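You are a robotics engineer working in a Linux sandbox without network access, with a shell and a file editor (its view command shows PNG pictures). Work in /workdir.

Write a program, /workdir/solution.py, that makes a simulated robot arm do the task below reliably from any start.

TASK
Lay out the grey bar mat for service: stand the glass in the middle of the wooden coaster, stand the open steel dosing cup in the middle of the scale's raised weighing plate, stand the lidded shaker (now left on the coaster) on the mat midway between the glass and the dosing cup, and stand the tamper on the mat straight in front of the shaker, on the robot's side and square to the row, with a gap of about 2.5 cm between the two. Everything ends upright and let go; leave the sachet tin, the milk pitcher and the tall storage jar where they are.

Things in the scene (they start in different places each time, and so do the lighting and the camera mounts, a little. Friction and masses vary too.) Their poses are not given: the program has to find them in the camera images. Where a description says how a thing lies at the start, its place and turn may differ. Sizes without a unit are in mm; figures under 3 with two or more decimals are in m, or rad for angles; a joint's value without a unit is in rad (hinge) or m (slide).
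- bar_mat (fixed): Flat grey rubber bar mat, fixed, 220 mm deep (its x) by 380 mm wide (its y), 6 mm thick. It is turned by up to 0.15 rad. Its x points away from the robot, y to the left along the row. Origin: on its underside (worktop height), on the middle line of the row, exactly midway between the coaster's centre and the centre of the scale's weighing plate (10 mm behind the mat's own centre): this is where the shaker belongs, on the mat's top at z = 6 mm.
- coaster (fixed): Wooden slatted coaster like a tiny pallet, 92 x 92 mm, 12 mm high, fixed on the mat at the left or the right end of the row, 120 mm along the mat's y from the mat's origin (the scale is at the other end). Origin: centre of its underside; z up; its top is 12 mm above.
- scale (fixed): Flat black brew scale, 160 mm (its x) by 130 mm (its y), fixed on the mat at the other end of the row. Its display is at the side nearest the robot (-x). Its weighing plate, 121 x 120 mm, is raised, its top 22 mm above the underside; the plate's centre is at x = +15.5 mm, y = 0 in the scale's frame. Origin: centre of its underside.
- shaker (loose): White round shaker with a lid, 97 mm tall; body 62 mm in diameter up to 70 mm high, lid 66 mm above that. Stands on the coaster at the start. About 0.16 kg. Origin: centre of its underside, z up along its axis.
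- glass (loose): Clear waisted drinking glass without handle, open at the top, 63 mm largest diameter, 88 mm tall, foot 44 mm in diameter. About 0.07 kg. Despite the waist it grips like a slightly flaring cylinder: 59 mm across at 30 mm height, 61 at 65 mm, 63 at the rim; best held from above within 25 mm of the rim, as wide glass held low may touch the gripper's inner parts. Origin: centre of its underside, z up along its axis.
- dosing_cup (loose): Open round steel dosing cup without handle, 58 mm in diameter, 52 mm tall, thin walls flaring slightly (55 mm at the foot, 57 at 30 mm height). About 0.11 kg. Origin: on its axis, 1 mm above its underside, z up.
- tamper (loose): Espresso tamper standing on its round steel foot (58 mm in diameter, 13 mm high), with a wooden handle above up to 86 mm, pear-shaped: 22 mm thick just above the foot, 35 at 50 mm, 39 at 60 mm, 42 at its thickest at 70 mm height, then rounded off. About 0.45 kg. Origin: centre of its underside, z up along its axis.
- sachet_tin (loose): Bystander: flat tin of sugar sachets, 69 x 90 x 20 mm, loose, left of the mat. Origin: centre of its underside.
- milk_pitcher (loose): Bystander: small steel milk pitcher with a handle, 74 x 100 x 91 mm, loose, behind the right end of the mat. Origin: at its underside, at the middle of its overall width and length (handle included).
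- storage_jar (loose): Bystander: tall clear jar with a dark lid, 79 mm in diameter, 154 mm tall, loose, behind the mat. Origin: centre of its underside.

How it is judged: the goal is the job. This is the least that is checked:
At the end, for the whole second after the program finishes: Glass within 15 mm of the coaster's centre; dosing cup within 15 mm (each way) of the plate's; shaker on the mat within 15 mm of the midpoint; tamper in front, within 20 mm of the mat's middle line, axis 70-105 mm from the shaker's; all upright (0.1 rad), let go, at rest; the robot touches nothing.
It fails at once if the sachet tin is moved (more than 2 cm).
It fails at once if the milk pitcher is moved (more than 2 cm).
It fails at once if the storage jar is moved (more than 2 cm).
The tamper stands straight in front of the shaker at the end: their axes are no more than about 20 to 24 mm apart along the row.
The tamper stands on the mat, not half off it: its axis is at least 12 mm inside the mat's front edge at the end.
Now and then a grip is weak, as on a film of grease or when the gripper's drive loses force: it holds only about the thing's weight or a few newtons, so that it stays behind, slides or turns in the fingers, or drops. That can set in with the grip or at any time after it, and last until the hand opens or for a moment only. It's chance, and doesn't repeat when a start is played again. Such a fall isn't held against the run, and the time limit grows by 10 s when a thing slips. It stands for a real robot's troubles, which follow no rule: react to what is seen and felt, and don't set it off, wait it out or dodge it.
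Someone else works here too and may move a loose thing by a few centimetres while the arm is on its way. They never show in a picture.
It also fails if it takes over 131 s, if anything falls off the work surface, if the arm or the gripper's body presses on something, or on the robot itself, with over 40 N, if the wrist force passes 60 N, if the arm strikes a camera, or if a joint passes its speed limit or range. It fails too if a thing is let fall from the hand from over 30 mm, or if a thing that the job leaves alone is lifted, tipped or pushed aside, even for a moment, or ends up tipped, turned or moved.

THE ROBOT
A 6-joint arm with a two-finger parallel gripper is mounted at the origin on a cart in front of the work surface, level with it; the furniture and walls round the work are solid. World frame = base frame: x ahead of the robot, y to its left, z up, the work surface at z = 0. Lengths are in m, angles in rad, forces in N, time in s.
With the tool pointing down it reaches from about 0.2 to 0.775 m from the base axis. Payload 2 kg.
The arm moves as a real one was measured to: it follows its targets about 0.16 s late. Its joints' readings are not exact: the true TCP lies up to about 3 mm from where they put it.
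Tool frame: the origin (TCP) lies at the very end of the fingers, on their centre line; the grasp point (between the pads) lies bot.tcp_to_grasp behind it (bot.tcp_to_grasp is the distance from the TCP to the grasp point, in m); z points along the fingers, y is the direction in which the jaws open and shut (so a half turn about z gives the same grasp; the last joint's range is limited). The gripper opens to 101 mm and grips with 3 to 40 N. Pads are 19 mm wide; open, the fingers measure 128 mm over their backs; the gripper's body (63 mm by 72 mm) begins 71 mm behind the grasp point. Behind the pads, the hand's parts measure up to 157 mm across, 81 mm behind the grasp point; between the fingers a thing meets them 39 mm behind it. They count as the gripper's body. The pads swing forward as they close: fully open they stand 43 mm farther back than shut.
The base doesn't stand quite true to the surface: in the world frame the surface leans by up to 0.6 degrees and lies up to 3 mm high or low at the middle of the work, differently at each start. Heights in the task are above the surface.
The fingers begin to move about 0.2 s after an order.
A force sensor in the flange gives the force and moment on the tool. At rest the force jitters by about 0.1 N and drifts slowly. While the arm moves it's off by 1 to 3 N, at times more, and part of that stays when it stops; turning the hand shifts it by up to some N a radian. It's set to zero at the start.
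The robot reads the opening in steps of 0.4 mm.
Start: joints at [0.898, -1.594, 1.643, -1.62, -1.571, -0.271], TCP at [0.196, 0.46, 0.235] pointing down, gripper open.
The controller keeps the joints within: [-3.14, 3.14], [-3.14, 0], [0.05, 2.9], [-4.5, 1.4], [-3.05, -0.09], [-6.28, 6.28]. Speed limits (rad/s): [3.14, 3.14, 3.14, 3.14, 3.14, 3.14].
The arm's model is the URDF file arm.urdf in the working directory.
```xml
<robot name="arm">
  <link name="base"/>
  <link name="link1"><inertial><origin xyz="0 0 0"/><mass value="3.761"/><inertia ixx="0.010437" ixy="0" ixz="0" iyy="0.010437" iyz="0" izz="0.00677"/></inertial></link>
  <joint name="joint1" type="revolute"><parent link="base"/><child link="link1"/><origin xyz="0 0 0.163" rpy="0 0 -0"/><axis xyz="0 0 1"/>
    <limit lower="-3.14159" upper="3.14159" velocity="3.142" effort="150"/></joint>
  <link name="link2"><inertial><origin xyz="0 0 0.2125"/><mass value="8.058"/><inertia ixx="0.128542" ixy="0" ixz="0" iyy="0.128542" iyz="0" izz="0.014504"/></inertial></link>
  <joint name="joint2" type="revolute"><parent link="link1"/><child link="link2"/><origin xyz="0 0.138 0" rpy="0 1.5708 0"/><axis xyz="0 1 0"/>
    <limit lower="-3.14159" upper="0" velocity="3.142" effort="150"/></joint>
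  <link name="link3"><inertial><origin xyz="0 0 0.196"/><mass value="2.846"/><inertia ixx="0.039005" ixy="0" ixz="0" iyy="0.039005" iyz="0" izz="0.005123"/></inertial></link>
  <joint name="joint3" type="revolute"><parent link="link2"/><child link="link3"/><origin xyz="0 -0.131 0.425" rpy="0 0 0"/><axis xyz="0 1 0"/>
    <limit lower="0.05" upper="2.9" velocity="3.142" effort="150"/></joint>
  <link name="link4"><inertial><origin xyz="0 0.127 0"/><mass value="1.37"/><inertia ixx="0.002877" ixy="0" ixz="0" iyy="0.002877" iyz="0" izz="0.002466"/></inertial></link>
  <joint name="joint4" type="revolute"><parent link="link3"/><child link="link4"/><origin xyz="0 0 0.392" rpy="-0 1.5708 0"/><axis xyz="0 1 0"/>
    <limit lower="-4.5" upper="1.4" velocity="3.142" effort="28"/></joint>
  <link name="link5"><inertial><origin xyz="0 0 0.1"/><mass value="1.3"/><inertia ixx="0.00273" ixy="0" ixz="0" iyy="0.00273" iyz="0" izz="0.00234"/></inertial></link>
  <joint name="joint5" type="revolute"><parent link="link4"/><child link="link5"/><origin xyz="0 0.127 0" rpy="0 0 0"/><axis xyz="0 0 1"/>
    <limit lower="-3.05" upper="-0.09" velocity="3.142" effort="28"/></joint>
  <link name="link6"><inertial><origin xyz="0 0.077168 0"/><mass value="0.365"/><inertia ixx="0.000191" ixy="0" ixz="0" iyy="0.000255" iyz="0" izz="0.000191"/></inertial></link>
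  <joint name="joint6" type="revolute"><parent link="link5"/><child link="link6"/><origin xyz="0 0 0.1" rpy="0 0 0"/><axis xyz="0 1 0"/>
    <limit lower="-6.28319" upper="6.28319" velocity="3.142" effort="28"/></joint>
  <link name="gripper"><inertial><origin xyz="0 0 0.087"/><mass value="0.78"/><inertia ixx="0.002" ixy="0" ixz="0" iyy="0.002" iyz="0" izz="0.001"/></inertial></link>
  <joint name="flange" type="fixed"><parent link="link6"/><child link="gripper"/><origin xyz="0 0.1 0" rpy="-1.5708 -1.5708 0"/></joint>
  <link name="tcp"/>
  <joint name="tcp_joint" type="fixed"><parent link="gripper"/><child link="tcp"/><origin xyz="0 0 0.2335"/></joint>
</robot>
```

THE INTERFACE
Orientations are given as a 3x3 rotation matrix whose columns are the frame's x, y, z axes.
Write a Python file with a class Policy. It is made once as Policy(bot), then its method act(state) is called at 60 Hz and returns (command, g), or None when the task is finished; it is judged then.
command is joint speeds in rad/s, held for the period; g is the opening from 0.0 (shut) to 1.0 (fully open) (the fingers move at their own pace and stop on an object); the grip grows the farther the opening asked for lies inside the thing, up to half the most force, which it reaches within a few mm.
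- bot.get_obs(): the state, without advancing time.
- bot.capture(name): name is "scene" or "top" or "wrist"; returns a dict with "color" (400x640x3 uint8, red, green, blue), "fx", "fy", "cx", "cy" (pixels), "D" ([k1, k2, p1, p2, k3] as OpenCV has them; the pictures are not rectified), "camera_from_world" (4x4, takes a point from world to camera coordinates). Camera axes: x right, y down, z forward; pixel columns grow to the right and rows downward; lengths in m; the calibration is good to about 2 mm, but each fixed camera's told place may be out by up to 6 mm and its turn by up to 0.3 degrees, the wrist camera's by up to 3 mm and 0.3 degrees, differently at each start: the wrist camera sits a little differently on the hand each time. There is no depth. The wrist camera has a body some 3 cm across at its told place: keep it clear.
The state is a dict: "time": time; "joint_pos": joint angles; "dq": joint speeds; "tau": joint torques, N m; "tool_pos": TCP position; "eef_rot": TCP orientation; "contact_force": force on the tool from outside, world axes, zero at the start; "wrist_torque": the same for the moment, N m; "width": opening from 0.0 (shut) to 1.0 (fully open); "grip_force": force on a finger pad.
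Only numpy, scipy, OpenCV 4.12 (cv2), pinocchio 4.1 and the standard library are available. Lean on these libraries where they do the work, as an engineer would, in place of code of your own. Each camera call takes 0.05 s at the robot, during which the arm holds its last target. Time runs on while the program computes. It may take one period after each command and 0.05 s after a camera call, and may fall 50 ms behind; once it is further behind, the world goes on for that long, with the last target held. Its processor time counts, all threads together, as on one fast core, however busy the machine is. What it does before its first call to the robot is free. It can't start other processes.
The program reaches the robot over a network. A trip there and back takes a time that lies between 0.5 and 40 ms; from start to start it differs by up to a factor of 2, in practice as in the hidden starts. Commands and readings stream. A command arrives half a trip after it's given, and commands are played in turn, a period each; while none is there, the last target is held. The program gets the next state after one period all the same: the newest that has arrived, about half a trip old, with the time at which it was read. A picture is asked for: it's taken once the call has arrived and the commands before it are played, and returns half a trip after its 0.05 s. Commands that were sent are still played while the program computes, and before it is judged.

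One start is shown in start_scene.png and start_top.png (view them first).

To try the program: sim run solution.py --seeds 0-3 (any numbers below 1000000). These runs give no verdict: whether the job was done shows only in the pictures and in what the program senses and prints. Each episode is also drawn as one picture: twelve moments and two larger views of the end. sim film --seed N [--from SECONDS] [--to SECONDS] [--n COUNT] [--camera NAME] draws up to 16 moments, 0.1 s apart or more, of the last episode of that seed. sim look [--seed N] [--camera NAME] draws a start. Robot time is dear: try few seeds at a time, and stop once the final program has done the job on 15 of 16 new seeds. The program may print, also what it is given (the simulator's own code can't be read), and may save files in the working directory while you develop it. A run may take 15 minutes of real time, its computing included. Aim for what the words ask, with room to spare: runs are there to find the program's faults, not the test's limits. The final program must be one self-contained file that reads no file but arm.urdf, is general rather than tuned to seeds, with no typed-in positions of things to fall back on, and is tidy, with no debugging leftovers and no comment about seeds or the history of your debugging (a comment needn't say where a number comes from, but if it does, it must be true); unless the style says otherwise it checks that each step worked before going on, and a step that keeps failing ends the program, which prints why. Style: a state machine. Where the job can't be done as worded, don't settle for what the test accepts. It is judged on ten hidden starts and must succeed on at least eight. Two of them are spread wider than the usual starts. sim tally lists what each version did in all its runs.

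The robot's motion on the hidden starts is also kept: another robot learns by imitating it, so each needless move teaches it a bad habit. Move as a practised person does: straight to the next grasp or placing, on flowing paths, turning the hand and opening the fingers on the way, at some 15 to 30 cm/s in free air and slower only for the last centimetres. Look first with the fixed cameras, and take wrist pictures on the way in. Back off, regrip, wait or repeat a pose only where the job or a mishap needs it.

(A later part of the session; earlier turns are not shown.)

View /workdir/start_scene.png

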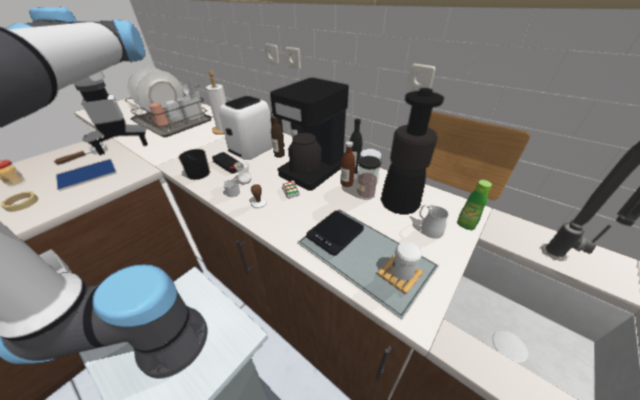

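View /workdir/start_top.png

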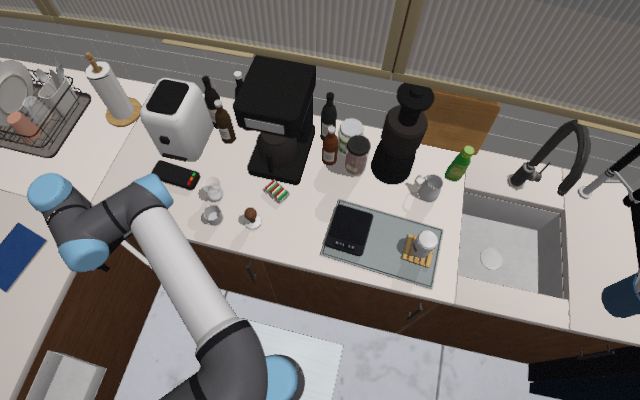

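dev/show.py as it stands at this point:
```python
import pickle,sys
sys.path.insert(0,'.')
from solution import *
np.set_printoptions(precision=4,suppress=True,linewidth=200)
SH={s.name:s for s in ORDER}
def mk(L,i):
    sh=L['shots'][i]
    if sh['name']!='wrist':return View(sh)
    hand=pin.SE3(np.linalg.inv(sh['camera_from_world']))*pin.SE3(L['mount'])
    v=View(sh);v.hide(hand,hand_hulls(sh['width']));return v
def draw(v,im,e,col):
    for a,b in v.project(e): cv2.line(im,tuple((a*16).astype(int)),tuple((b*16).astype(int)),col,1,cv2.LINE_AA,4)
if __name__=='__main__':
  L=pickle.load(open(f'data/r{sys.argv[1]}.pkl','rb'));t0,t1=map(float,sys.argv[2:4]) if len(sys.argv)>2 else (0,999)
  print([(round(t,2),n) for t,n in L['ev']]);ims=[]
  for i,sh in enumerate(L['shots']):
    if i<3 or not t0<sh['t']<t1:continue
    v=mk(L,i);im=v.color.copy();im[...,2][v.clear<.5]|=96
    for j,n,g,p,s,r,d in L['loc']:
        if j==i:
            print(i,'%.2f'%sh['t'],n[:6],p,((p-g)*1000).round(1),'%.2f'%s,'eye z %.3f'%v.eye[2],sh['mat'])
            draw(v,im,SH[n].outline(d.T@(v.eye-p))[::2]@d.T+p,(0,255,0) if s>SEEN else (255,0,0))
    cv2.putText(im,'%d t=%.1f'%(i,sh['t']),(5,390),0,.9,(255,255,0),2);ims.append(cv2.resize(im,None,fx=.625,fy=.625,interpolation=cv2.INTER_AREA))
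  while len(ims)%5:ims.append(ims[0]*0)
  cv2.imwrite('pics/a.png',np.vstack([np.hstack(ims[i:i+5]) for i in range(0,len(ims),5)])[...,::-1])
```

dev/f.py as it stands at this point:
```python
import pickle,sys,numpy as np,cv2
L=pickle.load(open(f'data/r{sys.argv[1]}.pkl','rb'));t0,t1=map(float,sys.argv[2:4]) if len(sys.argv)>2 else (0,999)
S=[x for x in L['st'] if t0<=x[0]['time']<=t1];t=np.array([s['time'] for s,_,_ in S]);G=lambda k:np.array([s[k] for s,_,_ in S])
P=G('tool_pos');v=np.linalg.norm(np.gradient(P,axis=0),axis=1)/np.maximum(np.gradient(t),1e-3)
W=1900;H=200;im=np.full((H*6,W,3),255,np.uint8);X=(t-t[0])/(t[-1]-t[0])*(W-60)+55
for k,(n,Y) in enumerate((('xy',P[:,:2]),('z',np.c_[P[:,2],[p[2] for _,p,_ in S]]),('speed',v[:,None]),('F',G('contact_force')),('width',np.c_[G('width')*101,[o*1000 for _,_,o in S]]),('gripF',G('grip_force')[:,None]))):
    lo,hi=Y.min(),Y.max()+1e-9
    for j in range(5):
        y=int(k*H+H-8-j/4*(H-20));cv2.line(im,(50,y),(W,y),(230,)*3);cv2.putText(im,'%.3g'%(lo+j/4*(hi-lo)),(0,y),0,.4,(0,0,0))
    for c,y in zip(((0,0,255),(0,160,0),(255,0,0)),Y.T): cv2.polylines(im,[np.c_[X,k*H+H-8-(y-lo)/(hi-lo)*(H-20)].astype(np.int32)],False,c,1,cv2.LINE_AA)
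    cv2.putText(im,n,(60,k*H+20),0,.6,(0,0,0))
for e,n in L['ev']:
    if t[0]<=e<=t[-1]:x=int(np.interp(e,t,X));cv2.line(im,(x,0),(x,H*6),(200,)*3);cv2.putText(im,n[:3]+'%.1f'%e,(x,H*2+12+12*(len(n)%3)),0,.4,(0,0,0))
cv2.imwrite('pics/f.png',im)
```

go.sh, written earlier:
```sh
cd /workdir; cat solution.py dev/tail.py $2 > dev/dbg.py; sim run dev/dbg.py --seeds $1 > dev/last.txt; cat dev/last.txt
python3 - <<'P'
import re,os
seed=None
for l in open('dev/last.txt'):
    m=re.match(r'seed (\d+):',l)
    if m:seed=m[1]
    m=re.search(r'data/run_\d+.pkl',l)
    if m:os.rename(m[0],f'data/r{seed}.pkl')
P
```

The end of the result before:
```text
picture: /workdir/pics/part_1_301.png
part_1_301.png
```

```bash
cd /workdir; sed -i 's/LOG\[.ev.\].append((s.state\[.time.\],step.__name__))/&;LOG.setdefault("spots",[]).append({k.name:v.copy() for k,v in s.spots.items()})/' dev/tail.py; bash dev/go.sh 301; python3 dev/show.py 301 0 10 | head -40; python3 dev/f.py 301 0 10; python3 -c "
import pickle
L=pickle.load(open('data/r301.pkl','rb'));print(L['spots'][1])
pickle.dump(dict(top=L['shots'][1],scene=L['shots'][2],st=L['st'][0][0]),open('data/s65.pkl','wb'))
import cv2,numpy as np
cv2.imwrite('pics/b.png',np.hstack([cv2.resize(L['shots'][i]['color'][150:260,170:330],None,fx=5,fy=5,interpolation=cv2.INTER_CUBIC) for i in(1,2)])[...,::-1])"
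```

View /workdir/pics/a.png

View /workdir/pics/b.png

```text
seed 301: ran (29.76 s, 0.83 s of it while the program computed)
  peaks (forces smoothed over 0.04 s; joint_speed as a share of its limit): {'wrist_N': 27.49, 'joint_speed': 0.5}; upsets: ['glass was moved 23 mm at 1.8 s']
  printed:
    The fingers met something above the dosing cup.
      t=2.80 search
    The dosing cup is not seen standing in its place.
      t=11.05 search
    The glass is not under the hand.
      t=22.17 search
    The glass is not under the hand.
      t=26.93 search
    STUCK the glass is not seen standing anywhere; it may have fallen over
    mat [ 0.5419 -0.1518 -0.003   0.1274] d [ 0.0032  0.001  -0.003  -0.0026]
    err mm {'tam': [-3.7, 536.9, -10.9], 'dos': [-0.5, -0.6, 2.5], 'gla': [78.6, -146.2, -12.0], 'sha': [-0.2, -0.4, 0.1]}
    data/run_4068024221.pkl
seed 301 drawn, picture: /workdir/pics/film_99_301.png
1 run
[(0.0, 'survey'), (0.0, 'approach'), (2.78, 'back_off'), (2.8, 'search'), (3.95, 'approach'), (5.32, 'grip'), (5.87, 'carry'), (10.25, 'release'), (10.5, 'approach'), (11.05, 'search'), (12.0, 'approach'), (13.03, 'grip'), (13.58, 'carry'), (14.72, 'release'), (14.97, 'approach'), (16.9, 'grip'), (17.45, 'carry'), (19.23, 'release'), (19.48, 'approach'), (22.17, 'search'), (23.25, 'approach'), (26.93, 'search')]
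3 2.08 dosing [ 0.5633  0.3252 -0.002 ] [ 3.3  1.9 -2. ] 1.04 eye z 0.338 [ 0.5388 -0.1527  0.      0.13  ]
3 2.08 glass [0.5125 0.3551 0.    ] [  8.5 -12.1   0. ] 0.13 eye z 0.338 [ 0.5388 -0.1527  0.      0.13  ]
3 2.08 tamper [ 0.4531  0.372  -0.008 ] [ 5.1  4.7 -8. ] 1.05 eye z 0.338 [ 0.5388 -0.1527  0.      0.13  ]
4 2.63 dosing [ 0.5637  0.3256 -0.004 ] [ 0.4  0.4 -4. ] 1.10 eye z 0.260 [ 0.5388 -0.1527  0.      0.13  ]
4 2.63 glass [0.508  0.3805 0.    ] [ 4.  13.2  0. ] 0.10 eye z 0.260 [ 0.5388 -0.1527  0.      0.13  ]
5 3.95 dosing [ 0.5633  0.3252 -0.004 ] [-0.4 -0.4 -4. ] 1.11 eye z 0.334 [ 0.5388 -0.1527  0.      0.13  ]
6 4.03 dosing [ 0.5636  0.3251 -0.006 ] [ 0.4 -0.2 -6. ] 1.11 eye z 0.335 [ 0.5388 -0.1527  0.      0.13  ]
6 4.03 glass [0.4678 0.328  0.    ] [-36.2 -39.3   0. ] 0.14 eye z 0.335 [ 0.5388 -0.1527  0.      0.13  ]
7 4.82 dosing [ 0.5637  0.3256 -0.004 ] [ 0.1  0.5 -4. ] 1.06 eye z 0.255 [ 0.5388 -0.1527  0.      0.13  ]
7 4.82 glass [0.4969 0.3566 0.    ] [ -7.1 -10.6   0. ] 0.08 eye z 0.255 [ 0.5388 -0.1527  0.      0.13  ]
8 6.38 dosing [0.5637 0.3241 0.0233] [ 0.2 -1.4  2. ] 0.97 eye z 0.211 [ 0.5388 -0.1527  0.      0.13  ]
9 7.52 dosing [0.5068 0.2135 0.0835] [ 0.7 -0.4  0. ] 0.95 eye z 0.270 [ 0.5388 -0.1527  0.      0.13  ]
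10 7.60 dosing [0.5005 0.1987 0.0778] [-0.5  0.  -1. ] 0.95 eye z 0.266 [ 0.5388 -0.1527  0.      0.13  ]
11 7.80 dosing [0.4952 0.1802 0.0723] [0.  0.2 0. ] 1.03 eye z 0.261 [ 0.5388 -0.1527  0.      0.13  ]
12 7.88 dosing [0.4942 0.1689 0.0705] [-0.2  0.   0. ] 1.08 eye z 0.258 [ 0.5388 -0.1527  0.      0.13  ]
13 7.97 dosing [0.4934 0.1607 0.0691] [0. 0. 0.] 1.07 eye z 0.257 [ 0.5392 -0.1561  0.0015  0.1299]
14 8.05 dosing [0.4911 0.1558 0.0664] [0. 0. 0.] 1.03 eye z 0.255 [ 0.5399 -0.1615  0.0039  0.1301]
15 8.35 dosing [0.4898 0.1294 0.0594] [0.2 0.  0. ] 1.11 eye z 0.248 [ 0.5399 -0.1615  0.0039  0.1301]
16 9.03 dosing [0.5145 0.0057 0.0489] [-0.2  0.   0. ] 1.01 eye z 0.237 [ 0.5399 -0.1616  0.0039  0.1302]
{'tamper': array([0.448  , 0.36725, 0.     ]), 'dosing cup': array([0.56   , 0.32325, 0.     ]), 'glass': array([0.504  , 0.36725, 0.     ]), 'shaker': array([ 0.55457191, -0.26474857,  0.018     ])}
```

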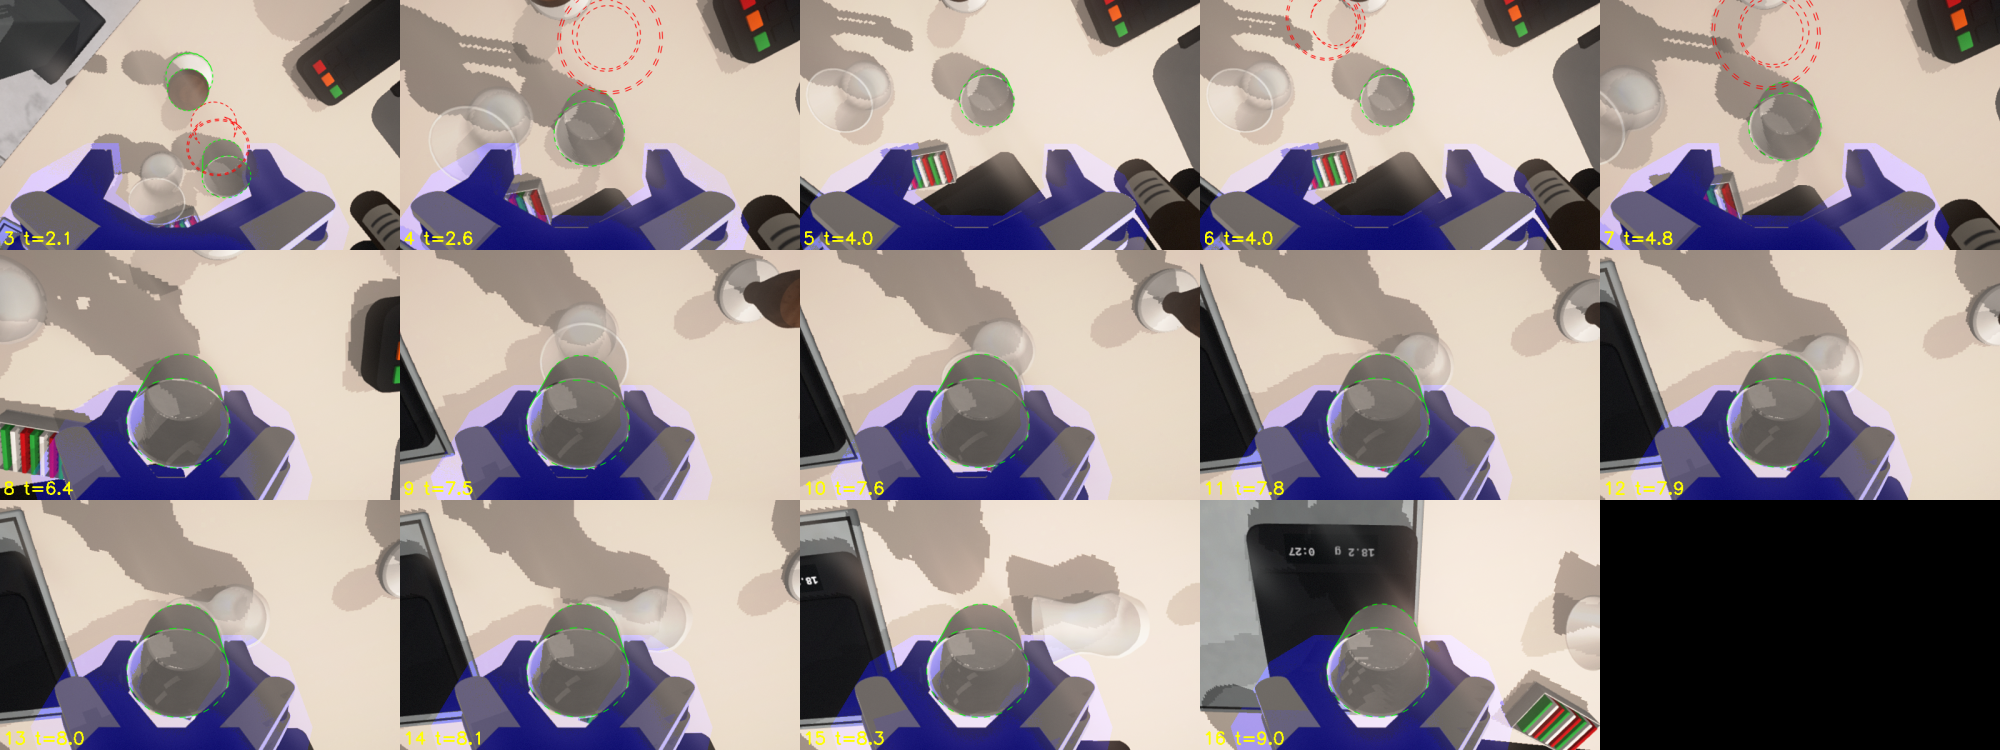

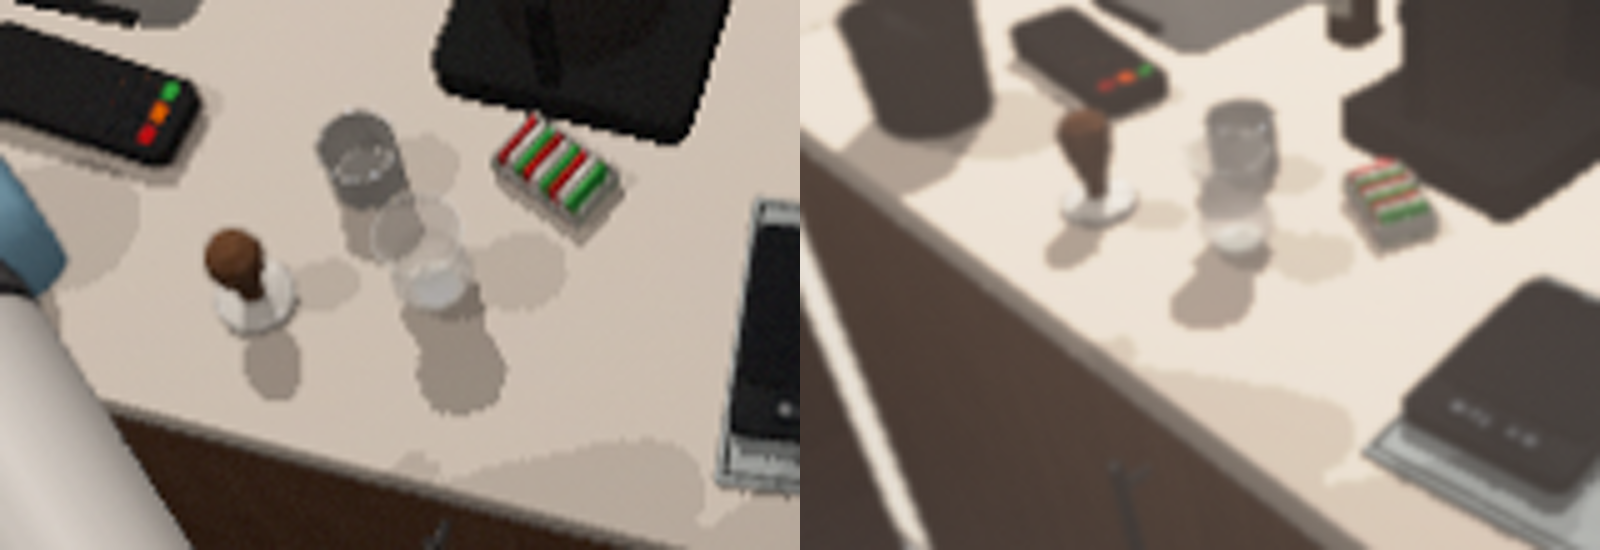

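```bash
cd /workdir; cat > dev/t20.py <<'E'
import sys;sys.path.insert(0,'dev')
from show import *
out={}
for s in list(range(200,208))+[2,3,4,5,6,7,12,14,15,301]:
    L=pickle.load(open(f'data/r{s}.pkl','rb'));mat=Mat([mk(L,1),mk(L,2)]);mat.pose=L['mat']['pose'].copy()
    if s<8:mat.pose[2]-=.0025
    line = np.add(MAT_BOX, np.array([1, -1, 1, -1]) * MAT_LINE_INSET)
    for i,sh in enumerate(L['shots']):
        if i<3 or sh['name']!='wrist':continue
        v=mk(L,i);eye=mat.to_mat(v.eye)
        for l in L['loc']:
            if l[0]==i and l[5]==.007:v.hide(pin.SE3.Identity(),[l[3]+grid([-.03,.03],[-.03,.03],[0,SH[l[1]].height])])
        for nm,box,il in(('L',line,True),('S',mat.scale_box,False)):
            for side in box_sides(box):
                near=eye[:2]@side[0]>side[1];z=MAT_LINE_TOP if il else SCALE_NEAR if near else SCALE_FAR
                r=mat._sight(v,side,z,il)
                if len(r):
                    e=(mat.to_mat(np.c_[r[:,:2],r[:,0]*0])[:,:2]@side[0]-side[1])*1000
                    out.setdefault((nm,side[0][0],int(side[0][1]*np.sign(mat.plate[1])),bool(near) and not il),[]).append((round(float(e.mean()),1),s,len(r)))
for k,x in sorted(out.items()):print(k,len(x),np.median([a[0] for a in x]),[a for a in x if abs(a[0])>2.5])
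E
python3 dev/t20.py
```

```text
('L', -1, 0, False) 121 0.2 []
('L', 0, -1, False) 194 0.0 [(3.6, 12, 7), (3.1, 12, 5), (5.4, 15, 7)]
('L', 1, 0, False) 170 0.3 [(4.5, 7, 4)]
('S', -1, 0, False) 1 0.5 []
('S', -1, 0, True) 47 -6.4 [(-6.1, 200, 4), (-8.1, 202, 5), (-9.9, 202, 5), (-11.6, 202, 4), (-6.9, 202, 4), (-12.0, 204, 4), (-7.2, 204, 6), (-6.9, 204, 7), (-6.5, 205, 6), (-6.6, 205, 6), (-11.3, 207, 5), (-10.7, 2, 6), (-11.1, 2, 6), (-7.3, 2, 6), (-10.1, 3, 4), (-10.5, 4, 6), (-12.4, 4, 4), (-7.0, 5, 6), (-7.6, 5, 7), (-6.4, 6, 4), (-7.6, 6, 6), (-8.5, 12, 5), (-8.5, 12, 7), (-6.9, 12, 6), (-11.5, 14, 6)]
('S', 0, -1, False) 31 -0.1 []
('S', 0, -1, True) 67 -0.5 [(-8.2, 202, 5), (-12.9, 202, 4), (-7.7, 202, 5), (-12.9, 204, 4), (-13.0, 205, 6), (-9.3, 205, 10), (-2.8, 206, 6), (-9.2, 207, 6), (-12.7, 207, 5), (-8.8, 3, 5), (-13.0, 5, 9), (-13.0, 12, 4), (-12.9, 12, 5), (-13.0, 14, 6), (-12.5, 14, 7), (-3.8, 15, 12), (-8.9, 15, 5)]
('S', 0, 1, False) 89 -0.5 [(-3.0, 206, 5), (11.6, 3, 4), (-7.9, 15, 9)]
('S', 0, 1, True) 5 -0.4 [(-13.0, 301, 5)]
('S', 1, 0, False) 48 -0.15000000000000002 [(-3.0, 15, 6)]
```

```bash
cd /workdir && cat -n solution.py | sed -n 1,560p
```

```bash
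cd /workdir && cat -n solution.py | sed -n 561,1200p
```

```bash
cd /workdir/dev && for f in ed.py go.sh tail.py t13.py t19.py t10.py; do echo "## $f"; cat $f; done; ls ../data | tr '\n' ' '
```

```text
     1	"""Lay out the bar mat for service: glass, dosing cup, shaker and tamper."""
     2	import collections
     3	import itertools
     4	
     5	import cv2
     6	import numpy as np
     7	import pinocchio as pin
     8	from scipy import interpolate, ndimage, optimize, spatial
     9	
    10	cv2.setNumThreads(1)
    11	
    12	UP = np.array([0.0, 0.0, 1.0])
    13	
    14	# ---------------------------------------------------------------- the things
    15	
    16	WORK_AREA = (0.34, 0.68, -0.55, 0.56)                   # x and y limits of the search
    17	MAT_TOP, COASTER_TOP, PLATE_TOP = 0.006, 0.018, 0.028   # above the worktop
    18	MAT_BOX = (-0.120, 0.100, -0.190, 0.190)                # x and y limits in the mat's frame
    19	MAT_LINE_INSET, MAT_LINE_TOP = 0.0075, 0.0085           # the dark line round the mat
    20	ROW_HALF = 0.120                                        # origin to coaster and to plate, in y
    21	ROW_STAGGER = 0.0078                                    # plate behind, coaster before it, in x
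    22	SCALE_BOX = (-0.094, 0.064, -0.065, 0.065)              # its outline, about the plate's centre
    23	SCALE_NEAR, SCALE_FAR = 0.012, 0.024                    # heights at which that outline shows
    24	COASTER_HALF, PLATE_HALF = 0.046, 0.060
    25	TAMPER_AHEAD = 0.031 + 0.025 + 0.029                    # shaker's radius, gap, tamper's radius
    26	
    27	
    28	class Shape:
    29	    """A solid of revolution, given by (radius, height) pairs in mm from the bottom up.
    30	
    31	    `rims` are the indices of the pairs that show as sharp rings.
    32	    """
    33	
    34	    FACETS = 48
    35	
    36	    def __init__(self, name, profile, rims, grip_height, grip_width, clear=False):
    37	        self.name, self.clear = name, clear
    38	        self.profile = np.array(profile, float) / 1000
    39	        self.radius, self.height = self.profile.max(axis=0)
    40	        self.grip_height, self.grip_width = grip_height, grip_width
    41	        corners = np.vstack([[0, 0], self.profile, [0, self.height]])
    42	        rings = np.vstack([np.linspace(a, b, int(abs(b - a)[1] / 0.005) + 1, endpoint=False)
    43	                           for a, b in zip(corners, corners[1:])] + [corners[-1]])
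    44	        turn = np.linspace(0, 2 * np.pi, self.FACETS, endpoint=False)
    45	        r, z = rings.T[:, :, None]
    46	        mesh = np.dstack([r * np.cos(turn), r * np.sin(turn), z + 0 * turn])
    47	        beside = np.roll(mesh, -1, axis=1)
    48	        self.centres = (mesh[:-1] + beside[1:]) / 2
    49	        self.normals = np.cross(beside[:-1] - mesh[1:], beside[1:] - mesh[:-1])
    50	        self.ring_edges = np.stack([mesh[1:-1], beside[1:-1]], axis=2)
    51	        self.side_edges = np.stack([beside[:-1], beside[1:]], axis=2)
    52	        self.is_rim = np.array([np.isclose(ring, self.profile[rims]).all(axis=1).any()
    53	                                for ring in rings[1:-1]])[:, None]
    54	
    55	    def outline(self, eye):
    56	        """The edges (n x 2 x 3) that show from `eye`, all in the shape's own frame."""
    57	        front = ((eye - self.centres) * self.normals).sum(axis=2) > 0
    58	        on_ring = (front[1:] != front[:-1]) | (self.is_rim & (front[1:] | front[:-1] | self.clear))
    59	        edges = np.vstack([self.ring_edges[on_ring],
    60	                           self.side_edges[front != np.roll(front, -1, axis=1)]])
    61	        if self.clear:
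    62	            return edges
    63	        middle = edges.mean(axis=1)
    64	        ray = unit(eye - middle)
    65	        probe = middle[:, None] + ray[:, None] * np.linspace(0.004, 0.1, 17)[:, None]
    66	        wall = np.interp(probe[..., 2], self.profile[:, 1], self.profile[:, 0], 0, 0)
    67	        return edges[(np.hypot(probe[..., 0], probe[..., 1]) > wall - 0.001).all(axis=1)]
    68	
    69	
    70	# Profiles are as the cameras see them. The grip height is the fingertips' above the underside.
    71	CUP = Shape("dosing cup", [(27, 0), (29.3, 52)], rims=[1], grip_height=0.024, grip_width=0.057)
    72	SHAKER = Shape("shaker", [(30, 0), (32, 68), (29.5, 71), (32, 90), (28, 97)],
    73	               rims=[3, 4], grip_height=0.067, grip_width=0.064)
    74	GLASS = Shape("glass", [(19, 0), (25, 7), (28, 18), (27, 30), (22.5, 46), (23.5, 55), (28.5, 72), (31.3, 88),
    75	                        (29.8, 88)], rims=[7, 8], grip_height=0.055, grip_width=0.061, clear=True)
    76	TAMPER = Shape("tamper", [(29, 0), (29, 6), (11, 14), (12, 26), (17.5, 50), (19.3, 60), (21, 70),
    77	                          (19.5, 79), (12.5, 86)], rims=[1], grip_height=0.053, grip_width=0.041)
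    78	
    79	
    80	def unit(v):
    81	    return v / np.linalg.norm(v, axis=-1, keepdims=True)
    82	
    83	
    84	def about_z(angle):
    85	    return pin.rpy.rpyToMatrix(0.0, 0.0, float(angle))
    86	
    87	
    88	def grid(*axes):
    89	    """All combinations of the given coordinates, one to a row."""
    90	    return np.stack(np.meshgrid(*axes, indexing="ij"), axis=-1).reshape(-1, len(axes))
    91	
    92	
    93	def span(reach, step):
    94	    n = int(round(reach / step))
    95	    return np.arange(-n, n + 1) * step
    96	
    97	
    98	# ---------------------------------------------------------------- pictures
    99	
   100	class View:
   101	    """One calibrated picture, with a map of its edges' directions."""
   102	
   103	    def __init__(self, shot):
   104	        self.color = shot["color"]
   105	        self.rot, self.shift = shot["camera_from_world"][:3, :3], shot["camera_from_world"][:3, 3]
   106	        self.eye = -self.rot.T @ self.shift
   107	        self.lens = [float(shot[key]) for key in ("fx", "fy", "cx", "cy")]
   108	        self.k1, self.k2, self.p1, self.p2, self.k3 = map(float, shot["D"])
   109	        self.clear = np.ones(self.color.shape[:2], np.float32)
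   110	        self.grey = np.log(cv2.cvtColor(self.color, cv2.COLOR_RGB2GRAY).astype(np.float32) + 20)
   111	        self.sharp = self._edge_field()
   112	        self.soft = cv2.GaussianBlur(self.sharp, (0, 0), 1.5)
   113	
   114	    def hide(self, frame, hulls):
   115	        """Mask out convex point sets, given in `frame`."""
   116	        for hull in hulls:
   117	            corners = self.project(hull @ frame.rotation.T + frame.translation).astype(np.int32)
   118	            for image in (self.clear, self.sharp, self.soft):
   119	                cv2.fillConvexPoly(image, cv2.convexHull(corners), 0)
   120	
   121	    def _edge_field(self):
   122	        """Edge direction as a doubled angle, so that faint and strong edges count much alike."""
   123	        smooth = cv2.GaussianBlur(self.grey, (0, 0), 0.7)
   124	        gx, gy = (cv2.Scharr(smooth, cv2.CV_32F, *d, scale=1 / 32) for d in ((1, 0), (0, 1)))
   125	        level = cv2.GaussianBlur(gx * gx + gy * gy, (0, 0), 1.5) + 0.005 ** 2
   126	        field = cv2.merge([(gx * gx - gy * gy) / level, 2 * gx * gy / level, self.clear])
   127	        return cv2.GaussianBlur(field, (0, 0), 0.7)
   128	
   129	    def _pixels(self, x, y, z):
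   130	        """OpenCV's lens model on whole arrays, for searches of millions of points."""
   131	        z = np.maximum(z, 0.01)
   132	        x, y = x / z, y / z
   133	        r2 = np.minimum(x * x + y * y, 3)
   134	        bend = 1 + r2 * (self.k1 + r2 * (self.k2 + r2 * self.k3))
   135	        u, v = x * bend, y * bend
   136	        if self.p1 or self.p2:
   137	            u += 2 * self.p1 * x * y + self.p2 * (r2 + 2 * x * x)
   138	            v += 2 * self.p2 * x * y + self.p1 * (r2 + 2 * y * y)
   139	        fx, fy, cx, cy = self.lens
   140	        return u * fx + cx, v * fy + cy
   141	
   142	    def project(self, points):
   143	        local = (points @ self.rot.T + self.shift).astype(np.float32)
   144	        return np.stack(self._pixels(*np.moveaxis(local, -1, 0)), axis=-1)
   145	
   146	    def sample(self, image, points):
   147	        """The image's values where a 2-D array of world points shows; zero outside it."""
   148	        return cv2.remap(image, self.project(points), None, cv2.INTER_LINEAR)
   149	
   150	    def match(self, edges, places, field, count):
   151	        """How well the picture shows `edges` when they are shifted to each of `places`."""
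   152	        ends = self.project(edges + places.mean(axis=0))
   153	        along = ends[:, 1] - ends[:, 0]
   154	        length = np.cumsum(np.hypot(*along.T))
   155	        pick = np.searchsorted(length, (np.arange(count) + 0.5) / count * length[-1])
   156	        angle = 2 * np.arctan2(along[pick, 1], along[pick, 0])
   157	        points = (edges[pick].mean(axis=1) @ self.rot.T).astype(np.float32)
   158	        origins = (places @ self.rot.T + self.shift).astype(np.float32)
   159	        u, v = self._pixels(*(origins[:, None, k] + points[:, k] for k in range(3)))
   160	        seen = cv2.remap(field, u, v, cv2.INTER_LINEAR)
   161	        agree = -(seen[..., 0] * np.cos(angle) + seen[..., 1] * np.sin(angle)).sum(axis=1)
   162	        return agree / np.maximum(seen[..., 2].sum(axis=1), 0.7 * count)
   163	
   164	    def match_shape(self, shape, places, field, count, rot=np.eye(3)):
   165	        edges = shape.outline(rot.T @ (self.eye - places.mean(axis=0))) @ rot.T
   166	        return self.match(edges, places, field, count)
   167	
   168	    def score_map(self, shape, xs, ys, z, field, count, tile=20):
   169	        """Match an upright shape over a grid; its outline is worked out afresh for each tile."""
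   170	        scores = np.empty((len(xs), len(ys)), np.float32)
   171	        for i in range(0, len(xs), tile):
   172	            for j in range(0, len(ys), tile):
   173	                block = scores[i:i + tile, j:j + tile]
   174	                places = grid(xs[i:i + tile], ys[j:j + tile], [z])
   175	                block[:] = self.match_shape(shape, places, field, count).reshape(block.shape)
   176	        return scores
   177	
   178	
   179	def locate(view, shape, guess, reach, drops=(0.0,), avoid=(), rot=np.eye(3)):
   180	    """Find a shape near `guess` in a wrist picture; gives its place and the score.
   181	
   182	    The search covers `reach` to each side, at each of `drops` below the guess. One picture says
   183	    little about height, so the guessed height is given up only for a clearly better fit.
   184	    """
   185	    step = 0.01 * np.linalg.norm(view.eye - guess - rot[:, 2] * shape.height)
   186	    places = guess + grid(span(reach, step), span(reach, step), np.negative(drops))
   187	    scores = view.match_shape(shape, places, view.soft, 64, rot)
   188	    scores -= np.linalg.norm(places - guess, axis=1)
   189	    for other in avoid:
   190	        scores[np.hypot(*(places - other)[:, :2].T) < 0.045] = -1
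   191	    place = places[scores.argmax()]
   192	    for across, along in ((step, span(0.006, 0.002)), (step / 3, span(0.002, 0.001))):
   193	        ray = view.eye - place - rot[:, 2] * shape.height
   194	        steps = grid(span(across, across / 3), span(across, across / 3), along)
   195	        places = place + steps @ np.array([[1, 0, 0], [0, 1, 0], ray / ray[2]])
   196	        scores = view.match_shape(shape, places, view.sharp, 96, rot)
   197	        best = np.argmax(scores - np.minimum(12 * np.abs(places[:, 2] - guess[2]), 0.08))
   198	        place = places[best]
   199	    return place, scores[best]
   200	
   201	
   202	def tilted(tilt, heading):
   203	    """The rotation that leans an upright thing by `tilt` towards `heading`."""
   204	    return pin.exp3(tilt * np.array([-np.sin(heading), np.cos(heading), 0.0]))
   205	
   206	
   207	def locate_dropped(view, mat, shape, guess, avoid):
   208	    """Find a thing that stands, or leans on an edge, round `guess`; gives place, rotation and score."""
   209	    fits = []
   210	    for corner in grid([-0.06, 0.06], [-0.06, 0.06], [0.0]):
   211	        nearby = guess + corner + grid(span(0.06, 0.02), span(0.06, 0.02), [0.0])
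   212	        for z in np.unique(mat.support(nearby)):
   213	            centre = np.r_[(guess + corner)[:2], z]
   214	            for rot in [np.eye(3)] + [tilted(0.25, k * np.pi / 4) for k in range(8)]:
   215	                place, score = locate(view, shape, centre, 0.06, avoid=avoid, rot=rot)
   216	                upright = rot[2, 2] == 1
   217	                if upright and abs(mat.support(place) - z) < 0.001:
   218	                    fits.append((place, rot, score))
   219	                elif not upright and not mat.level(place, shape.radius):
   220	                    fits.append((place, rot, score - 0.05))
   221	    place, rot, score = max(fits, key=lambda fit: fit[2], default=(guess, np.eye(3), 0.0))
   222	    if not mat.level(place, shape.radius):
   223	        top = place + rot[:, 2] * shape.height
   224	        rots = [tilted(tilt, k * np.pi / 8) for tilt in (0.1, 0.2, 0.3) for k in range(16)] + [np.eye(3)]
   225	        fits = [(*locate(view, shape, top - r[:, 2] * shape.height, 0.005, rot=r), r) for r in rots]
   226	        place, score, rot = max(fits, key=lambda fit: fit[1])
   227	    return place, rot, score
   228	
   229	
   230	def box_sides(box):
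   231	    """A rectangle's sides, each as (outward normal, distance from the origin, from, to)."""
   232	    x0, x1, y0, y1 = box
   233	    return [((1, 0), x1, y0, y1), ((-1, 0), -x0, y0, y1), ((0, 1), y1, x0, x1), ((0, -1), -y0, x0, x1)]
   234	
   235	
   236	def side_points(side, z, trim=0.0):
   237	    normal, distance, start, stop = side
   238	    along = np.arange(start + trim, stop - trim + 1e-6, 0.01)
   239	    return np.c_[np.outer(along, np.abs(normal)[::-1]) + np.multiply(normal, distance), along * 0 + z]
   240	
   241	
   242	class Mat:
   243	    """The bar mat's pose: first from the fixed cameras, then refined by wrist pictures."""
   244	
   245	    DOUBT = np.array([0.005, 0.005, 0.004, 0.01])   # of the first estimate: x, y, z, turn
   246	
   247	    def __init__(self, views):
   248	        sides = [side_points(side, MAT_TOP) for side in box_sides(MAT_BOX)]
   249	        border = np.vstack([np.stack([p[:-1], p[1:]], axis=1) for p in sides])
   250	
   251	        def search(view, field, places, turns):
   252	            scores = np.array([view.match(border @ about_z(turn).T, places, field, 80) for turn in turns])
   253	            i, j = np.unravel_index(scores.argmax(), scores.shape)
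   254	            return np.r_[places[j], turns[i]], scores.max()
   255	
   256	        x0, x1, y0, y1 = WORK_AREA
   257	        places = grid(np.arange(x0 + 0.07, x1, 0.008), np.arange(y0 + 0.12, y1 - 0.15, 0.008), [0.0])
   258	        rough, _ = search(views[0], views[0].soft, places, span(0.24, 0.04))
   259	        places = rough[:3] + grid(span(0.021, 0.0015), span(0.021, 0.0015), [0.0])
   260	        fits = [search(view, view.sharp, places, rough[3] + span(0.04, 0.01)) for view in views]
< truncated lines 261-301 >
...d what a wrist picture shows of the mat's dark line and the scale's outline."""
   302	        line = np.add(MAT_BOX, np.array([1, -1, 1, -1]) * MAT_LINE_INSET)
   303	        eye = self.to_mat(view.eye)
   304	        found = [self._sight(view, side, MAT_LINE_TOP, True) for side in box_sides(line)]
   305	        for side in box_sides(self.scale_box):
   306	            z = SCALE_NEAR if eye[:2] @ side[0] > side[1] else SCALE_FAR
   307	            found.append(self._sight(view, side, z, False))
   308	        self.sightings = np.vstack([self.sightings, *found])[-400:]
   309	        if not len(self.sightings):
   310	            return
   311	        point, slope, normal = self.sightings[:, 0:2], self.sightings[:, 2:4], self.sightings[:, 4:6]
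   312	        distance, level, weight = self.sightings[:, 6:].T
   313	
   314	        def misfit(pose):
   315	            seen = point + slope * (pose[2] - level)[:, None] - pose[:2]
   316	            off = ((seen @ about_z(pose[3])[:2, :2]) * normal).sum(axis=1) - distance
   317	            return np.r_[weight * np.arcsinh(off / 0.0015), (pose - self.first) / self.DOUBT]
   318	
   319	        self.pose = optimize.least_squares(misfit, self.pose, x_scale=self.DOUBT, max_nfev=10, ftol=1e-3).x
   320	
   321	    def _sight(self, view, side, z, is_line):
   322	        """Points of one straight edge, found by scanning the picture across it."""
   323	        offsets = span(0.016 if len(self.sightings) < 60 else 0.011, 0.0005)
   324	        scans = self.to_world(side_points(side, z, 0.018)[:, None] + np.outer(offsets, [*side[0], 0]))
   325	        grey = view.sample(view.grey, scans)
   326	        inner, middle, outer = grey[:, :-12], grey[:, 6:-6], grey[:, 12:]
   327	        if is_line:
   328	            strength = np.minimum(inner, outer) - middle
   329	            strength[self.covers(self.scale_box, scans[:, len(offsets) // 2], 0.01)] = 0
   330	        else:
   331	            dark_so_far = np.maximum.accumulate(inner, axis=1) < grey.min(axis=1, keepdims=True) + 0.3
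   332	            strength = (grey[:, 8:-4] - grey[:, 4:-8]) * dark_so_far
   333	        good = (strength.max(axis=1) > 0.25) & (view.sample(view.clear, scans).min(axis=1) > 0.99)
   334	        best = strength.argmax(axis=1)
   335	        if good.any():
   336	            good &= np.abs(best - np.median(best[good])) < 5
   337	        if good.sum() < 4:
   338	            return np.empty((0, 9))
   339	        points = scans[good, best[good] + 6]
   340	        rays = points - view.eye
   341	        return np.c_[points[:, :2], rays[:, :2] / rays[:, 2:],
   342	                     np.tile([*side[0], side[1], self.pose[2], 0.5 if is_line else 0.35], (len(points), 1))]
   343	
   344	
   345	def colour_cue(view, shape, places):
   346	    """Adds to the outline's score: the tamper's handle is brown, the glass's bulb light and bluish."""
   347	    red, _, blue = cv2.split(np.log(view.color.astype(np.float32) + 20))
   348	    if shape is TAMPER:
   349	        return np.clip(view.sample(red - blue, places + UP * 0.068) - 0.3, -0.3, 0)
   350	    if shape is GLASS:
   351	        bulb = places + UP * 0.01
   352	        tint = cv2.GaussianBlur(blue - red, (0, 0), 2) - cv2.GaussianBlur(blue - red, (0, 0), 6)
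   353	        light = view.sample(cv2.GaussianBlur(view.grey, (0, 0), 2), bulb)
   354	        return (4 * np.clip(view.sample(tint, bulb), -0.02, 0.02)
   355	                + 0.5 * np.clip(light - np.percentile(light, 70) + 0.2, -0.4, 0))
   356	    return 0.0
   357	
   358	
   359	def fixed_scores(views, mat, shape, xs, ys, z):
   360	    """How well the two fixed cameras, taken together, show an upright shape at each grid place."""
   361	    total = 0
   362	    for view, (dx, dy, _) in zip(views, mat.camera_errors):
   363	        scores = view.score_map(shape, xs + dx, ys + dy, z, view.sharp, 64)
   364	        scores += colour_cue(view, shape, grid(xs + dx, ys + dy, [z]).reshape(len(xs), len(ys), 3))
   365	        total = total + 0.7 * ndimage.maximum_filter(scores, 3) + 0.3 * scores
   366	    return total / len(views)
   367	
   368	
   369	def find_anywhere(views, mat, shape, avoid):
   370	    """The likeliest place for a thing in the whole work area, and its score."""
   371	    x0, x1, y0, y1 = WORK_AREA
   372	    xs, ys = np.arange(x0, x1, 0.004), np.arange(y0, y1, 0.004)
   373	    places = grid(xs, ys, [MAT_TOP / 2])
   374	    scores = fixed_scores(views, mat, shape, xs, ys, MAT_TOP / 2).ravel()
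   375	    scores[spatial.cKDTree(np.array(avoid)[:, :2]).query(places[:, :2])[0] < 0.055] = 0
   376	    return places[scores.argmax()], scores.max()
   377	
   378	
   379	def find_loose(views, mat):
   380	    """The places of the four things at the start, each with its score."""
   381	    x0, x1, y0, y1 = WORK_AREA
   382	    xs, ys = np.arange(x0, x1, 0.004), np.arange(mat.pose[1], y1, 0.004)
   383	    places = grid(xs, ys, [0.0])
   384	    free = ~mat.covers(MAT_BOX, places, 0.01)
   385	    maps = {shape: fixed_scores(views, mat, shape, xs, ys, 0.0).ravel() for shape in (TAMPER, CUP, GLASS)}
   386	
   387	    def assign(order):
   388	        found, left = {}, free.copy()
   389	        for shape in order:
   390	            best = np.argmax(maps[shape] * left)
   391	            found[shape] = places[best], maps[shape][best]
   392	            left &= np.linalg.norm(places - places[best], axis=1) > 0.055
   393	        return found
   394	
   395	    found = max(map(assign, itertools.permutations(maps)), key=lambda f: sum(s for _, s in f.values()))
   396	    x, y, z = mat.goal(GLASS)
   397	    xs, ys = x + span(0.04, 0.004), y + span(0.04, 0.004)
   398	    scores = fixed_scores(views, mat, SHAKER, xs, ys, z).ravel()
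   399	    found[SHAKER] = grid(xs, ys, [z])[scores.argmax()], scores.max()
   400	    return found
   401	
   402	
   403	def find_clutter(views, mat, spots):
   404	    """Dark appliances and the striped sachet tin, as upright posts (x, y, radius, top)."""
   405	    x0, x1, y0, y1 = WORK_AREA
   406	    cell = 0.012
   407	    xs, ys = np.arange(x0 + 0.02, x1 + 0.08, cell), np.arange(y0, y1 + 0.12, cell)
   408	    zs = np.arange(0.005, 0.36, 0.015)
   409	    columns = grid(xs, ys, zs).reshape(-1, len(zs), 3)
   410	    solid = True
   411	    for view in views:
   412	        red, _, blue = cv2.split(view.sample(view.color, columns).astype(np.float32))
   413	        dark = (red < 0.4 * np.percentile(red[:, 0], 70)) & (blue > 0.7 * red - 6)   # not the brown tamper
   414	        solid = solid & (dark | (view.sample(view.clear, columns) < 0.5))
   415	    tops = np.cumprod(solid, axis=1).sum(axis=1) * 0.015
   416	    red, green, blue = cv2.split(views[0].color.astype(np.float32))
   417	    striped = (red > 1.8 * green + 10) | (green > 1.15 * np.maximum(red, blue) + 10)
   418	    striped = cv2.dilate(striped.astype(np.uint8), np.ones((5, 5), np.uint8))
   419	    feet = columns[:, 0]
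   420	    tin = views[0].sample(striped, feet[:, None] + UP * 0.015)[:, 0] > 0
   421	    tops[tin] = np.maximum(tops[tin], 0.035)
   422	    tops[mat.covers(MAT_BOX, feet, 0.015)] = 0
   423	    for spot in spots:
   424	        tops[np.hypot(*(feet - spot)[:, :2].T) < 0.04] = 0
   425	    tops = tops.reshape(len(xs), len(ys))
   426	    rim = ((tops > 0) & (tops > ndimage.minimum_filter(tops, 3))).ravel()
   427	    return np.c_[feet[rim, :2], np.full(rim.sum(), 0.7 * cell), tops.ravel()[rim]]
   428	
   429	
   430	# ---------------------------------------------------------------- the arm and hand
   431	
   432	PERIOD = 1 / 60
   433	FULL_WIDTH = 0.101
   434	FREE_SPEED, CARRY_SPEED, TOUCH_SPEED, TURN_SPEED = 0.28, 0.20, 0.02, 1.4
   435	HIGHEST = 0.18          # of the TCP, so that the wrist stays under the wall cabinets
   436	FACING = np.pi          # the hand's yaw with its camera on the robot's side
   437	
   438	
   439	def hand_rotation(yaw):
   440	    return about_z(yaw) @ np.diag([1.0, -1.0, -1.0])
   441	
   442	
   443	def fingertip_lag(width):
   444	    """How far the fingertips stand behind the TCP, modelled as a swing on 55 mm links."""
   445	    return 0.055 * (0.998 - np.sqrt(1 - min(0.0576 + width / 0.11, 0.98) ** 2))
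   446	
   447	
   448	def hand_discs(width):
   449	    """The hand seen from above, as discs (x, y, radius, underside above the TCP)."""
   450	    lag = fingertip_lag(width)
   451	    fingers = [(0, sign * (width / 2 + out), radius, lag + up) for sign in (-1, 1)
   452	               for out, radius, up in ((0.005, 0.011, 0.0), (0.012, 0.018, 0.025))]
   453	    return np.array(fingers + [(0, 0, 0.046, 0.08), (0.082, 0, 0.03, 0.15)])
   454	
   455	
   456	def hand_hulls(width):
   457	    """Convex point sets, in the tool frame, that cover what the wrist camera sees of the hand."""
   458	    lag, half = fingertip_lag(width), width / 2
   459	    hulls = [grid([-0.021, 0.021], [-0.042, 0.042], [-0.1])]
   460	    for sign in (-1, 1):
   461	        tip = grid([-0.012, 0.012], sign * np.array([half - 0.003, half + 0.016]), [-lag])
   462	        knuckle = grid([-0.014, 0.014], sign * np.array([half - 0.002, half + 0.028]), [-lag - 0.04])
   463	        root = grid([-0.016, 0.016], sign * np.array([0.005, half + 0.02]), [-0.1])
   464	        hulls += [np.vstack([tip, knuckle]), np.vstack([knuckle, root])]
   465	    return hulls
   466	
   467	
   468	def gaps(poses, discs, posts):
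   469	    """Sideways gaps between each disc of the hand and each post, at each pose (x, y, z, yaw)."""
   470	    poses, discs, posts = (np.asarray(a, np.float32) for a in (poses, discs, posts))
   471	    cos, sin = np.cos(poses[..., 3:]), np.sin(poses[..., 3:])
   472	    x = poses[..., 0:1] + cos * discs[:, 0] + sin * discs[:, 1]
   473	    y = poses[..., 1:2] + sin * discs[:, 0] - cos * discs[:, 1]
   474	    dx, dy = x[..., None] - posts[:, 0], y[..., None] - posts[:, 1]
   475	    return np.sqrt(dx * dx + dy * dy) - discs[:, 2:3] - posts[:, 2]
   476	
   477	
   478	def finger_room(poses, width, posts):
   479	    """The least gap between the open hand and any post that is level with it, at each pose."""
   480	    discs = hand_discs(width)
   481	    level_with = posts[:, 3] > poses[:, 2, None, None] + discs[:, 3:] - 0.008
   482	    return np.where(level_with, gaps(poses, discs, posts), 1).min(axis=(1, 2))
   483	
   484	
   485	def best_yaw(tcp, width, posts, liked):
   486	    """The hand's yaw nearest to `liked` that leaves the open fingers room."""
   487	    yaws = FACING + span(1.5, 0.05)
   488	    room = finger_room(np.c_[np.tile(tcp, (len(yaws), 1)), yaws], width, posts)
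   489	    return yaws[np.argmax(np.minimum(room, 0.025) - 0.004 * (yaws - liked) ** 2)]
   490	
   491	
   492	def ramped(along, heights):
   493	    """The lowest profile over the given heights that has gentle slopes and no dips."""
   494	    heights = (heights - 0.25 * np.abs(along[:, None] - along)).max(axis=1)
   495	    return np.minimum(np.maximum.accumulate(heights), np.maximum.accumulate(heights[::-1])[::-1])
   496	
   497	
   498	def plan_path(start, end, discs, posts, floor, bows, rise, sink, corner):
   499	    """An arch from one pose to another that passes round or over the posts.
   500	
   501	    `floor` gives the least TCP height for an array of poses, `bows` the sideways bends to try.
   502	    The path begins with `rise` straight up and ends with `sink` straight down, and it rounds
   503	    into these over the distance `corner`.
   504	    """
   505	    u = (1 - np.cos(np.linspace(0, np.pi, 41)))[:, None] / 2
   506	    aside = np.array([start[1] - end[1], end[0] - start[0], 0, 0])
   507	    direct = np.linalg.norm(aside) + 1e-6
   508	    knot = min(0.12 / direct, 1 / 3)
   509	    bends = interpolate.CubicSpline([0, knot, 1 - knot, 1], grid([0.0], bows, bows, [0.0]),
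   510	                                    axis=1, bc_type="natural")(u[:, 0])
   511	    paths = start + u * (end - start) + bends[..., None] * aside / direct
   512	    paths[..., 3] = start[3] + np.minimum(u[:, 0] / 0.85, 1) * (end[3] - start[3])
   513	    nearest, farthest = min(start[0], end[0], WORK_AREA[0] + 0.03), max(start[0], end[0]) + 0.015
   514	    paths = paths[(paths[..., 0] - start[0] - u[:, 0] * (end - start)[0]).max(axis=1) < 0.06]
   515	    paths = paths[(paths[..., 0].min(axis=1) > nearest - 1e-3) & (paths[..., 0].max(axis=1) < farthest)]
   516	    near = spatial.cKDTree(paths[..., :2].reshape(-1, 2)).query(posts[:, :2])[0] < 0.09 + posts[:, 2]
   517	    posts = posts[near]
   518	    needed, crowding = floor(paths), np.zeros(len(paths))
   519	    for disc in discs:
   520	        tall = posts[posts[:, 3] + 0.02 - disc[3] > needed.min()]
   521	        if len(tall):
   522	            room = gaps(paths, disc[None], tall)[..., 0, :]
   523	            needed = np.maximum(needed, np.where(room < 0.015, tall[:, 3] + 0.02 - disc[3], 0).max(axis=2))
   524	            crowding = np.maximum(crowding, np.clip(0.045 - room.min(axis=2), 0, 0.03).mean(axis=1))
   525	    needed = np.minimum(needed, HIGHEST)
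   526	    lengths = np.linalg.norm(np.diff(paths[..., :2], axis=1), axis=2).sum(axis=1)
   527	    best = np.argmin(lengths + 1.5 * needed.max(axis=1) + needed.mean(axis=1) + 5 * crowding)
   528	    path, along = paths[best], u[:, 0] * (lengths[best] + 1e-6)
   529	    heights = needed[best].copy()
   530	    ends = (start[2] + rise, end[2] + sink)
   531	    heights[[0, -1]] = np.maximum(heights[[0, -1]], ends)
   532	    heights = ramped(along, heights)
   533	    for z, distance in zip(ends, (along, along[-1] - along)):
   534	        heights -= np.maximum(heights - z, 0) * (1 - np.sqrt(np.minimum(distance / corner, 1))) ** 2
   535	    blocked = needed[best] > floor(path)
   536	    path[:, 2] = np.where(blocked, np.maximum(heights, needed[best] - 0.008), heights)
   537	    return np.vstack([start, path, end])
   538	
   539	
   540	class Arm:
   541	    """Follows a queue of hand poses (x, y, z, yaw), smoothed, and gives the joint speeds for it."""
   542	
   543	    WINDOW = np.hanning(21)[1:-1] / np.hanning(21).sum()
   544	
   545	    def __init__(self, model, state):
   546	        self.model, self.data, self.tcp = model, model.createData(), model.getFrameId("tcp")
   547	        self.joints = np.array(state["joint_pos"], float)
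   548	        rot = state["eef_rot"]
   549	        self.halt(np.r_[state["tool_pos"], np.arctan2(rot[1, 0], rot[0, 0]) % (2 * np.pi)])
   550	
   551	    def halt(self, pose=None):
   552	        """Drop the plan and stay at the present target, or go at once to a pose close by."""
   553	        if pose is not None:
   554	            self.pose = np.array(pose)
   555	        self.recent = np.tile(self.pose, (len(self.WINDOW), 1))
   556	        self.queue = self.recent[:0]
   557	
   558	    @property
   559	    def lead(self):
   560	        """The pose from which a new plan carries on."""
```

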